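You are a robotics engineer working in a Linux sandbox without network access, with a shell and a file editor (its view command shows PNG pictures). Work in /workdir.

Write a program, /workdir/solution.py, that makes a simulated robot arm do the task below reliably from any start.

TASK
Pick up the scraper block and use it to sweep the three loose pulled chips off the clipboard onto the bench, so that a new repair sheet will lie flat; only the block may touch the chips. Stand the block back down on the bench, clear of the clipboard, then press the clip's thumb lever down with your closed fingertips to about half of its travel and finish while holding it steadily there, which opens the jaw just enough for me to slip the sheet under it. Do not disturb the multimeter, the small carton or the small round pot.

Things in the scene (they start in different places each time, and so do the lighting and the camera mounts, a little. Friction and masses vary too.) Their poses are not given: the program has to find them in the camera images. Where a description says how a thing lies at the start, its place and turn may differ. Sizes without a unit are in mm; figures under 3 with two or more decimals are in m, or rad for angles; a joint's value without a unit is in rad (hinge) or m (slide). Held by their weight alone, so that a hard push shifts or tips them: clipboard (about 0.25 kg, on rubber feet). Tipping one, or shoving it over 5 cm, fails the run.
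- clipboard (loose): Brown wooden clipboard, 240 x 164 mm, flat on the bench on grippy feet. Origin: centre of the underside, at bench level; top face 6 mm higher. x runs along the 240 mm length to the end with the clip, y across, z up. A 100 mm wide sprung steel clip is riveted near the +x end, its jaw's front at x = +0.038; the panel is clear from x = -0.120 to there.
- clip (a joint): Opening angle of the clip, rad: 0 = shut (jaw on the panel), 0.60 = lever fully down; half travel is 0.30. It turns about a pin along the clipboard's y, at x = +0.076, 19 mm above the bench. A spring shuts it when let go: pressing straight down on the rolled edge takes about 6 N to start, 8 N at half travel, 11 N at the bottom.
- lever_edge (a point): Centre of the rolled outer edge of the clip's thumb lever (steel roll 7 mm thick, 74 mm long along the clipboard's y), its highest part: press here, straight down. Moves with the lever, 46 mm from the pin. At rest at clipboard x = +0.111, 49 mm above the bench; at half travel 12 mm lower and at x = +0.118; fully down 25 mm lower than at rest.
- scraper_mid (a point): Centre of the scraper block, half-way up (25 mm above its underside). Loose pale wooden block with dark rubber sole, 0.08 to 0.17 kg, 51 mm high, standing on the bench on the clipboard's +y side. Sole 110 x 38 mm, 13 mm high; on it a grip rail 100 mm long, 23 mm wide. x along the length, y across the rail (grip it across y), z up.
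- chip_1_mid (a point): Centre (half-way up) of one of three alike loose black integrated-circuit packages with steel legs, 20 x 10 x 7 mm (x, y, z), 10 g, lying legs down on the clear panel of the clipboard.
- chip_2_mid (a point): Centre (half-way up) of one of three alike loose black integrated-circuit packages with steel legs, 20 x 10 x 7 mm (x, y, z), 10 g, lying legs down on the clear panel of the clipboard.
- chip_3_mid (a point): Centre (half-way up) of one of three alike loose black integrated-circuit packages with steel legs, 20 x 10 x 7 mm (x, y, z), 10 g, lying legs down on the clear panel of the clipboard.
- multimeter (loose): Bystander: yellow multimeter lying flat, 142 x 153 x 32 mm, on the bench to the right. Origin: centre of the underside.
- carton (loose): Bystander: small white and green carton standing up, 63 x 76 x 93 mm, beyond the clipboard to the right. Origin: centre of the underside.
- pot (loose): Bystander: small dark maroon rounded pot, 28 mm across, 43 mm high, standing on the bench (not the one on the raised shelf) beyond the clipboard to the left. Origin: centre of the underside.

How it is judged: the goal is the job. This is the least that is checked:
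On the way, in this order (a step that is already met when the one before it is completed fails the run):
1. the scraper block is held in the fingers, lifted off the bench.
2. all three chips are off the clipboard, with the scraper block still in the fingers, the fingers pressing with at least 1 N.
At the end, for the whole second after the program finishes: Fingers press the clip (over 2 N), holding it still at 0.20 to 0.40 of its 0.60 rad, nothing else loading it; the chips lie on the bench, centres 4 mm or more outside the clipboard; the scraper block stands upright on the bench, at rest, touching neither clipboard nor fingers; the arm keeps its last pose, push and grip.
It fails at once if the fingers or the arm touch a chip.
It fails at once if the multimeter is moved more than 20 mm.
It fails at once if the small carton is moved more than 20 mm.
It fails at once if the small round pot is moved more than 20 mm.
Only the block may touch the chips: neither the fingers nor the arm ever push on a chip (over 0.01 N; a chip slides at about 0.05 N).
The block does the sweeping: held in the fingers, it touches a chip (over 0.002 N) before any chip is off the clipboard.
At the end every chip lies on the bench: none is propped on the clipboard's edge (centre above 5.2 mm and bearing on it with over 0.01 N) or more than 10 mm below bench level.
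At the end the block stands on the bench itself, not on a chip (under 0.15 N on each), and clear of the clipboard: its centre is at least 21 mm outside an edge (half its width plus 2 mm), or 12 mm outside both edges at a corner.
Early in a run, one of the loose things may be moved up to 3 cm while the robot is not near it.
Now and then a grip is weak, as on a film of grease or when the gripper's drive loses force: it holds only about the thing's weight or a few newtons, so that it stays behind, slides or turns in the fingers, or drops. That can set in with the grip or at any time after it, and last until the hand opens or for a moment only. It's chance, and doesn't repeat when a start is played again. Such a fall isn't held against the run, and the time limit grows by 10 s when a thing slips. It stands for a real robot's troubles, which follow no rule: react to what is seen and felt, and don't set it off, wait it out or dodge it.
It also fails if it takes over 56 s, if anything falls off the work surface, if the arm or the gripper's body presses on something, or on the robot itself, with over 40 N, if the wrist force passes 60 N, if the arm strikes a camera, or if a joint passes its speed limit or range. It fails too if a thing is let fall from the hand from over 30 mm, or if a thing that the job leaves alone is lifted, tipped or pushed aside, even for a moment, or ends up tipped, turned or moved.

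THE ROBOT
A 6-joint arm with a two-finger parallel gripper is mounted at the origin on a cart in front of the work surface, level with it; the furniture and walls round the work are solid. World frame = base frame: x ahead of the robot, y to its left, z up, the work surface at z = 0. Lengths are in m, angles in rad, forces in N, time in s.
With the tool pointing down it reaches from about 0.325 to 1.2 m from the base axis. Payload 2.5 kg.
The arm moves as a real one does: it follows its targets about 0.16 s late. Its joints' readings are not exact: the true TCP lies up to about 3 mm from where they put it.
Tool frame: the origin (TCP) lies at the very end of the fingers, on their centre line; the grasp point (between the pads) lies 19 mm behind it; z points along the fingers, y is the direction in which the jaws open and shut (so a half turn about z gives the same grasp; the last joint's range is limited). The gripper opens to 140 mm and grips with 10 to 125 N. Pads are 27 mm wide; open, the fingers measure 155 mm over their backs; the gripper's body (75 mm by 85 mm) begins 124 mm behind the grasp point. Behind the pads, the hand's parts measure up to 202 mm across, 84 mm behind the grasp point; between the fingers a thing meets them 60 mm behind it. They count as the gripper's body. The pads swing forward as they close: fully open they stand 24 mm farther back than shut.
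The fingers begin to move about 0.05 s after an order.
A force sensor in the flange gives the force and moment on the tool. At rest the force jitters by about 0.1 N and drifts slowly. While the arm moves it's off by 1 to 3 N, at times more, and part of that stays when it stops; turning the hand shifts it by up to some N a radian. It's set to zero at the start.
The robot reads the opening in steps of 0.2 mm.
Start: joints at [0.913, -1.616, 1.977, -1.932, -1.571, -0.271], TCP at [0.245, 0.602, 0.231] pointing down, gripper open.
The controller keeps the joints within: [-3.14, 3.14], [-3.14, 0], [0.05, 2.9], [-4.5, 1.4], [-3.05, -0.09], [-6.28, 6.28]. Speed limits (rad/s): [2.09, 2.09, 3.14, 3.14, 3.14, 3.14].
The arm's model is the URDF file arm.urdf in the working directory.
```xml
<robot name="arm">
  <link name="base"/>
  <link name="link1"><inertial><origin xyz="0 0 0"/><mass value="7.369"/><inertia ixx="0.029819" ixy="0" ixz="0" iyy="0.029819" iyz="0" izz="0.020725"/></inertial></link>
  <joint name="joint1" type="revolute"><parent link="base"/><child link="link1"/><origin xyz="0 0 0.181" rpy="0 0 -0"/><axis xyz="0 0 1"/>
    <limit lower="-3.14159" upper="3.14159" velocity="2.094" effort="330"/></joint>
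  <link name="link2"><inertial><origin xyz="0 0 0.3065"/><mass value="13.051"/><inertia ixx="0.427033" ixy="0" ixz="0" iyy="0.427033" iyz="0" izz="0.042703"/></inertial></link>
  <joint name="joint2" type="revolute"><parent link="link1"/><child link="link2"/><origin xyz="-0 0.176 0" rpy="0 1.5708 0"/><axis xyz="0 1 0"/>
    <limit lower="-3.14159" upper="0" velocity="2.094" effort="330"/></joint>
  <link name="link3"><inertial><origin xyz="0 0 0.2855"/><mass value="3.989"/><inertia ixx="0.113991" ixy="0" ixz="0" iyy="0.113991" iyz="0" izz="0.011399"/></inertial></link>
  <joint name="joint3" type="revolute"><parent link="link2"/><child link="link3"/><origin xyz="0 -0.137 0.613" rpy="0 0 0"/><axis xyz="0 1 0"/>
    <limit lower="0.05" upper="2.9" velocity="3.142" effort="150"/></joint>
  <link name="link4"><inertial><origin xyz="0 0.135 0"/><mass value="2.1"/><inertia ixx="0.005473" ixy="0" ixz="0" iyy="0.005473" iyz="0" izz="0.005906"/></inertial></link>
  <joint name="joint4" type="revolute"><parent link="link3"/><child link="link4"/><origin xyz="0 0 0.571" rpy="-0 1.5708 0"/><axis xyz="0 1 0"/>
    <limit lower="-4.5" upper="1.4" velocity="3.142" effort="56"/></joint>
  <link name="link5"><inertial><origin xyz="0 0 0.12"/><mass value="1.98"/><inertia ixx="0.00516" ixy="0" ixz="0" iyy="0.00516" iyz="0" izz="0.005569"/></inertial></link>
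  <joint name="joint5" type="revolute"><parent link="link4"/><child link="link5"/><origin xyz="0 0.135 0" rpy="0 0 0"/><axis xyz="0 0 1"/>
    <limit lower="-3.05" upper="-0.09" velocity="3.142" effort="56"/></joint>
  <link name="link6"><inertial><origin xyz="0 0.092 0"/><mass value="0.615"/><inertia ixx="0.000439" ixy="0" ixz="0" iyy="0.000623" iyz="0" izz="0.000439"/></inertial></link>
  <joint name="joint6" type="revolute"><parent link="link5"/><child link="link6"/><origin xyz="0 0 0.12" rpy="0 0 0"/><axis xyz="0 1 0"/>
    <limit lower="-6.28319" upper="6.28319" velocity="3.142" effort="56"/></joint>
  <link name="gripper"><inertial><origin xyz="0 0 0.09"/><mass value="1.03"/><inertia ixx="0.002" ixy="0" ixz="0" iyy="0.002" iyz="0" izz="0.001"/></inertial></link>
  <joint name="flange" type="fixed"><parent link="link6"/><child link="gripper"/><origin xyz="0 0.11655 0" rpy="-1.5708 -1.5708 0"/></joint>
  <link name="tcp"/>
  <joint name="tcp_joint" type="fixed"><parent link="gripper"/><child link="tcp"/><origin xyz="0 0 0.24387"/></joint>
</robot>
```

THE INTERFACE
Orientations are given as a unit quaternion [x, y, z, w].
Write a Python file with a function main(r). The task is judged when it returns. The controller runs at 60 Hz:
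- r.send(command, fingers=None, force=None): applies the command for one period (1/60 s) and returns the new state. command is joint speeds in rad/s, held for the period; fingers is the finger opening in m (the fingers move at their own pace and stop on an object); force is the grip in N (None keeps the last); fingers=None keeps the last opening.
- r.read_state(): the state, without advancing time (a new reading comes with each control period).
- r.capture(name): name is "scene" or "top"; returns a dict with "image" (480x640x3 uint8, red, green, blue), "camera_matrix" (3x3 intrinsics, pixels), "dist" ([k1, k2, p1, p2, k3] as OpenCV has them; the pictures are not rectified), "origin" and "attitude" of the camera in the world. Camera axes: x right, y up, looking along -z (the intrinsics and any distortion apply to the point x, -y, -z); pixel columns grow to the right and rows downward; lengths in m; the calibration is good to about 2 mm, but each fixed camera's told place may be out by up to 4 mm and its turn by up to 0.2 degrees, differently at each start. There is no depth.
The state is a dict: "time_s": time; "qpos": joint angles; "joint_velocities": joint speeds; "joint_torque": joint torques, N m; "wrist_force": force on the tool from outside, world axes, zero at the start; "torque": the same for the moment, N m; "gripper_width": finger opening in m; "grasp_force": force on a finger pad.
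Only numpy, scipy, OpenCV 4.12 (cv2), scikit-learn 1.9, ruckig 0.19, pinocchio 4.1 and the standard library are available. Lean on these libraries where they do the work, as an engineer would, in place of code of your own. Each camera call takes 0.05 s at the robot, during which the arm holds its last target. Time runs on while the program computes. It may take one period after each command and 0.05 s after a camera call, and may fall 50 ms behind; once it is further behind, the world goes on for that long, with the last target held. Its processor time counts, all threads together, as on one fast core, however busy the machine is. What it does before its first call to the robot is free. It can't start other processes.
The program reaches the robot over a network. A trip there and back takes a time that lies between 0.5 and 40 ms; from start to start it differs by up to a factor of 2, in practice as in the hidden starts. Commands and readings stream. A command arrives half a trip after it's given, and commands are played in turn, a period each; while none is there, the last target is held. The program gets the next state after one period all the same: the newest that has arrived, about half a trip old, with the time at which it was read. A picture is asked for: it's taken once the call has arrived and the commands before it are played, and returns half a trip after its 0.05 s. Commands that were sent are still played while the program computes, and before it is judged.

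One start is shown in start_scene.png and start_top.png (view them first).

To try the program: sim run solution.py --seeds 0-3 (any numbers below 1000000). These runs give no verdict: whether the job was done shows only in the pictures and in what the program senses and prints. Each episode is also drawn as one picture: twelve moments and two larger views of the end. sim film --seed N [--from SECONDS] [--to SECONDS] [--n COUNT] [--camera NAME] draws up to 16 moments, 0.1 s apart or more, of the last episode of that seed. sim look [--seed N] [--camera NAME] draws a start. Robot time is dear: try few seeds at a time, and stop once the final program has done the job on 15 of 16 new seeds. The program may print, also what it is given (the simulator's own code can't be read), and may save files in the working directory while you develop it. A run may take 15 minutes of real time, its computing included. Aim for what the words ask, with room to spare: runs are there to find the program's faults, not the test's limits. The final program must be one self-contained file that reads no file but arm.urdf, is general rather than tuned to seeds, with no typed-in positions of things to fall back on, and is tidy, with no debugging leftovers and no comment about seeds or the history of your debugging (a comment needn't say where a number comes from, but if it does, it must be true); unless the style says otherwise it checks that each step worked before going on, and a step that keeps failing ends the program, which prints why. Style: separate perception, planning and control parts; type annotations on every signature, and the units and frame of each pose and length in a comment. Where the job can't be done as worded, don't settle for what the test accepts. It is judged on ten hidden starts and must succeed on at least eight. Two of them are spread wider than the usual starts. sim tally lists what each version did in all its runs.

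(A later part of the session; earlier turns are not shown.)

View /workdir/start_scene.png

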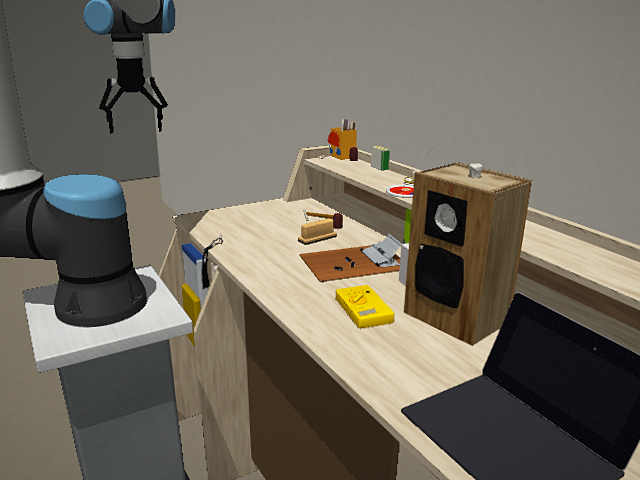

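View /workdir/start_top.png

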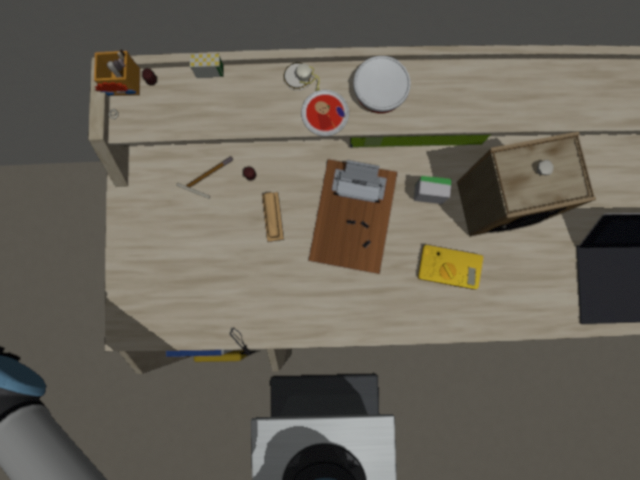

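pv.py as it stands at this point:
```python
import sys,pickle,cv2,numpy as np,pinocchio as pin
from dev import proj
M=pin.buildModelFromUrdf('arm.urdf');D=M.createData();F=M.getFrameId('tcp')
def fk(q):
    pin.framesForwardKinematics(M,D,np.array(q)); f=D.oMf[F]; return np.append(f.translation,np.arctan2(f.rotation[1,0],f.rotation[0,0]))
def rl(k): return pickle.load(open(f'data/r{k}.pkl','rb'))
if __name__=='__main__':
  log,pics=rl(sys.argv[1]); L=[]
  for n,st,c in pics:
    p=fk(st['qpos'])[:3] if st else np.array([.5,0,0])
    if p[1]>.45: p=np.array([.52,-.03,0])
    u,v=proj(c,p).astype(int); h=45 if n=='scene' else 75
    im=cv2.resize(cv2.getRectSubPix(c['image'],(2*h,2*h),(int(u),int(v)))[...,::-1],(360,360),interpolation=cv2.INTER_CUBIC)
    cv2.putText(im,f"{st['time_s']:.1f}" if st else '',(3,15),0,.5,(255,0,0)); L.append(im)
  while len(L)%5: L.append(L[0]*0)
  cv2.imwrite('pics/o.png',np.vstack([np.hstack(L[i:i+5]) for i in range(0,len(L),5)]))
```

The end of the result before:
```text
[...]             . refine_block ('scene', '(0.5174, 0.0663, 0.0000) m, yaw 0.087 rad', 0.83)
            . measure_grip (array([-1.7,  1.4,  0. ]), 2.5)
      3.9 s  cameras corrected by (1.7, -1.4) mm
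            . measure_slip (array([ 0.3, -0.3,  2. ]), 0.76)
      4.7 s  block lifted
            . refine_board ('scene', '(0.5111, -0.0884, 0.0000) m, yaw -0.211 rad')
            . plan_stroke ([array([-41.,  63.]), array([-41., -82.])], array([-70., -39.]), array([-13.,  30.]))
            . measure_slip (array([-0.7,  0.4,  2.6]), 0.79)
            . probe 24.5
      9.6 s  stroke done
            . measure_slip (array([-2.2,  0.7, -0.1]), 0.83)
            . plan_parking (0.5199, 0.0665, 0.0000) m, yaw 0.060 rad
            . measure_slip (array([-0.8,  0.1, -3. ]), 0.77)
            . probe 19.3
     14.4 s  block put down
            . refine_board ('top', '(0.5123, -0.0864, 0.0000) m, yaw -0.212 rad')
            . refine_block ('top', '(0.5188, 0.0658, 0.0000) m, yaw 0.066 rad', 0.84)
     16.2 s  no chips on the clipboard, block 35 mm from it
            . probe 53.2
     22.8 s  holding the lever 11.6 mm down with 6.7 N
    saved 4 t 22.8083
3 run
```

```bash
cd /workdir; python ev.py 0 1 2 3 4 5; python - <<'E'
from pv import *
log,pics=rl(3)
q=np.array(log[0][2]['qpos'])
for i,(c,f,s) in enumerate(log):
    q=q+c/60; t=s['time_s']
    if (18.3<t) and i%6==0: print(round(t,2),(fk(q)[:3]*1e3).round(1),(fk(s['qpos'])[:3]*1e3).round(1),s['wrist_force'].round(1),s['torque'].round(2),round(s['grasp_force'],1))
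E
```

View /workdir/pics/o.png

```text
0 chips (mm outside, area) [(24, 122), (26, 285)] left on board 0 board shift [-0.3 -0.5] block gap 70 press shift [-0.2 -3.8]
1 chips (mm outside, area) [(33, 314), (31, 154)] left on board 0 board shift [0.  0.1] block gap 58 press shift [ 5.9 -1.7]
2 chips (mm outside, area) [(27, 265), (24, 114)] left on board 0 board shift [-0.4 -0.6] block gap 40 press shift [3.3 2.2]
3 chips (mm outside, area) [(27, 286), (23, 137)] left on board 0 board shift [0. 0.] block gap 61 press shift [-1.4  6.1]
4 chips (mm outside, area) [(23, 257), (22, 114)] left on board 0 board shift [ 0.  -0.2] block gap 36 press shift [-3.2 -5.9]
5 chips (mm outside, area) [(23, 107), (28, 109), (28, 107)] left on board 0 board shift [-0.3 -0.2] block gap 60 press shift [-0.1 -4.9]
18.38 [625.   18.5  68.2] [624.9  18.8  76. ] [-2.7 -0.6  1. ] [-0.01 -0.01 -0.  ] 0.0
18.48 [625.   18.5  62.3] [625.   18.6  70.8] [-3.1 -0.5  0.9] [-0.01 -0.01 -0.01] 0.0
18.57 [625.   18.5  59.5] [625.   18.5  65.2] [-3.1 -0.5 -0.1] [ 0.   -0.   -0.01] 0.0
18.68 [625.   18.5  59.5] [624.9  18.5  61.5] [-2.5 -0.8 -0.1] [ 0.    0.   -0.01] 0.0
18.77 [625.   18.5  59.5] [624.9  18.5  60.1] [-2.8 -0.5  0.1] [ 0.    0.01 -0.01] 0.0
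18.88 [625.   18.5  59.5] [625.   18.5  59.7] [-2.8 -0.7  0.3] [ 0.01  0.   -0.01] 0.0
18.98 [625.   18.5  59.5] [625.   18.5  59.5] [-2.7 -0.7  0.4] [-0.    0.   -0.01] 0.0
19.07 [625.   18.5  59.2] [625.   18.5  59.5] [-2.6 -0.8  0.4] [ 0.   -0.01 -0.01] 0.0
19.18 [625.   18.5  58.4] [625.   18.5  59.3] [-2.8 -0.8  0.5] [-0.    0.   -0.02] 0.0
19.27 [625.   18.5  57.6] [625.   18.5  58.7] [-2.5 -0.8  0.3] [ 0.02  0.   -0.02] 0.0
19.38 [625.   18.5  56.8] [625.   18.5  57.9] [-2.5 -0.8  0.3] [ 0.   -0.01 -0.01] 0.0
19.48 [625.   18.5  56. ] [625.   18.5  57.2] [-2.6 -0.6  0.2] [-0.   -0.01 -0.  ] 0.0
19.57 [625.   18.5  55.2] [625.   18.5  56.4] [-2.6 -0.6  0.3] [ 0.    0.   -0.01] 0.0
19.68 [625.   18.5  54.4] [625.   18.5  55.6] [-3.2 -0.7  0.6] [ 0.01  0.   -0.02] 0.0
19.77 [625.   18.5  53.6] [625.   18.5  54.8] [-2.7 -1.   0.1] [-0.01  0.01 -0.01] 0.0
19.88 [625.   18.5  52.8] [625.   18.5  54. ] [-2.7 -0.7  0.2] [ 0.01 -0.   -0.02] 0.0
19.98 [625.   18.5  52. ] [625.1  18.4  53.2] [-4.1 -0.6  4.6] [ 0.09  0.39 -0.01] 2.2
20.07 [625.5  18.6  52.7] [625.2  18.5  53.1] [-4.9 -0.2  5.2] [ 0.21  0.67 -0.01] 2.4
20.18 [626.4  18.8  51.5] [625.5  18.6  52.8] [-5.6  0.2  5.2] [ 0.22  0.88 -0.02] 2.3
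20.27 [627.4  19.1  50.4] [626.2  18.8  52.1] [-5.6  0.3  5.1] [ 0.24  0.95 -0.02] 2.4
20.38 [628.1  19.3  49.6] [627.   19.   51.1] [-5.8 -0.1  5.1] [ 0.21  1.01 -0.  ] 2.5
20.48 [628.5  19.4  49. ] [627.7  19.2  50.2] [-5.8 -0.   4.8] [ 0.17  1.06 -0.02] 2.5
20.57 [629.3  19.6  47.8] [628.2  19.3  49.4] [-6.1 -0.4  5.3] [ 0.16  1.12 -0.02] 2.5
20.68 [630.1  19.9  46.6] [629.   19.5  48.4] [-6.2 -0.4  5.9] [ 0.16  1.16 -0.03] 2.7
20.77 [630.8  20.   45.7] [629.7  19.7  47.3] [-6.6 -0.3  6. ] [ 0.11  1.24 -0.02] 2.7
20.88 [631.1  20.1  45. ] [630.4  19.9  46.3] [-6.9 -0.8  5.6] [ 0.1   1.28 -0.02] 2.8
20.98 [631.8  20.3  43.7] [630.9  20.   45.5] [-6.8 -0.4  6.1] [ 0.09  1.36 -0.  ] 2.9
21.07 [632.6  20.5  42.5] [631.5  20.2  44.4] [-7.2 -0.7  6.5] [ 0.09  1.42 -0.03] 3.0
21.18 [633.1  20.6  41.5] [632.2  20.4  43.2] [-6.9 -0.4  6.1] [ 0.06  1.5  -0.  ] 3.1
21.27 [633.1  20.6  41.5] [632.7  20.5  42.2] [-7.  -0.2  6.4] [ 0.04  1.52 -0.02] 3.2
21.38 [633.1  20.6  41.5] [632.9  20.6  41.8] [-7.4 -0.6  6.5] [ 0.01  1.57 -0.01] 3.1
21.48 [633.1  20.6  41.5] [632.9  20.6  41.7] [-7.3 -0.3  6.7] [-0.    1.6  -0.03] 3.1
21.57 [633.1  20.6  41.5] [633.   20.6  41.7] [-7.6 -0.4  6.6] [ 0.01  1.62 -0.01] 3.1
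21.68 [633.1  20.6  41.5] [633.   20.6  41.6] [-7.4 -0.5  6.5] [ 0.    1.62 -0.03] 3.1
21.77 [633.1  20.6  41.4] [633.   20.6  41.6] [-7.4 -0.5  6.6] [ 0.01  1.62 -0.01] 3.1
21.88 [633.1  20.6  41.4] [633.   20.6  41.6] [-7.3 -0.4  6.7] [ 0.02  1.58 -0.02] 3.2
21.98 [633.1  20.6  41.4] [633.   20.6  41.6] [-7.4 -0.3  6.7] [ 0.03  1.57 -0.02] 3.2
22.07 [633.1  20.6  41.4] [633.   20.6  41.5] [-7.3 -0.3  6.8] [ 0.04  1.57 -0.03] 3.2
22.18 [633.1  20.6  41.4] [633.   20.6  41.5] [-7.3 -0.4  6.7] [ 0.04  1.56 -0.02] 3.2
22.27 [633.1  20.6  41.4] [633.   20.6  41.5] [-7.1 -0.5  6.9] [ 0.04  1.56 -0.01] 3.2
22.38 [633.1  20.6  41.4] [633.   20.6  41.5] [-7.4 -0.5  6.8] [ 0.03  1.57 -0.02] 3.2
```

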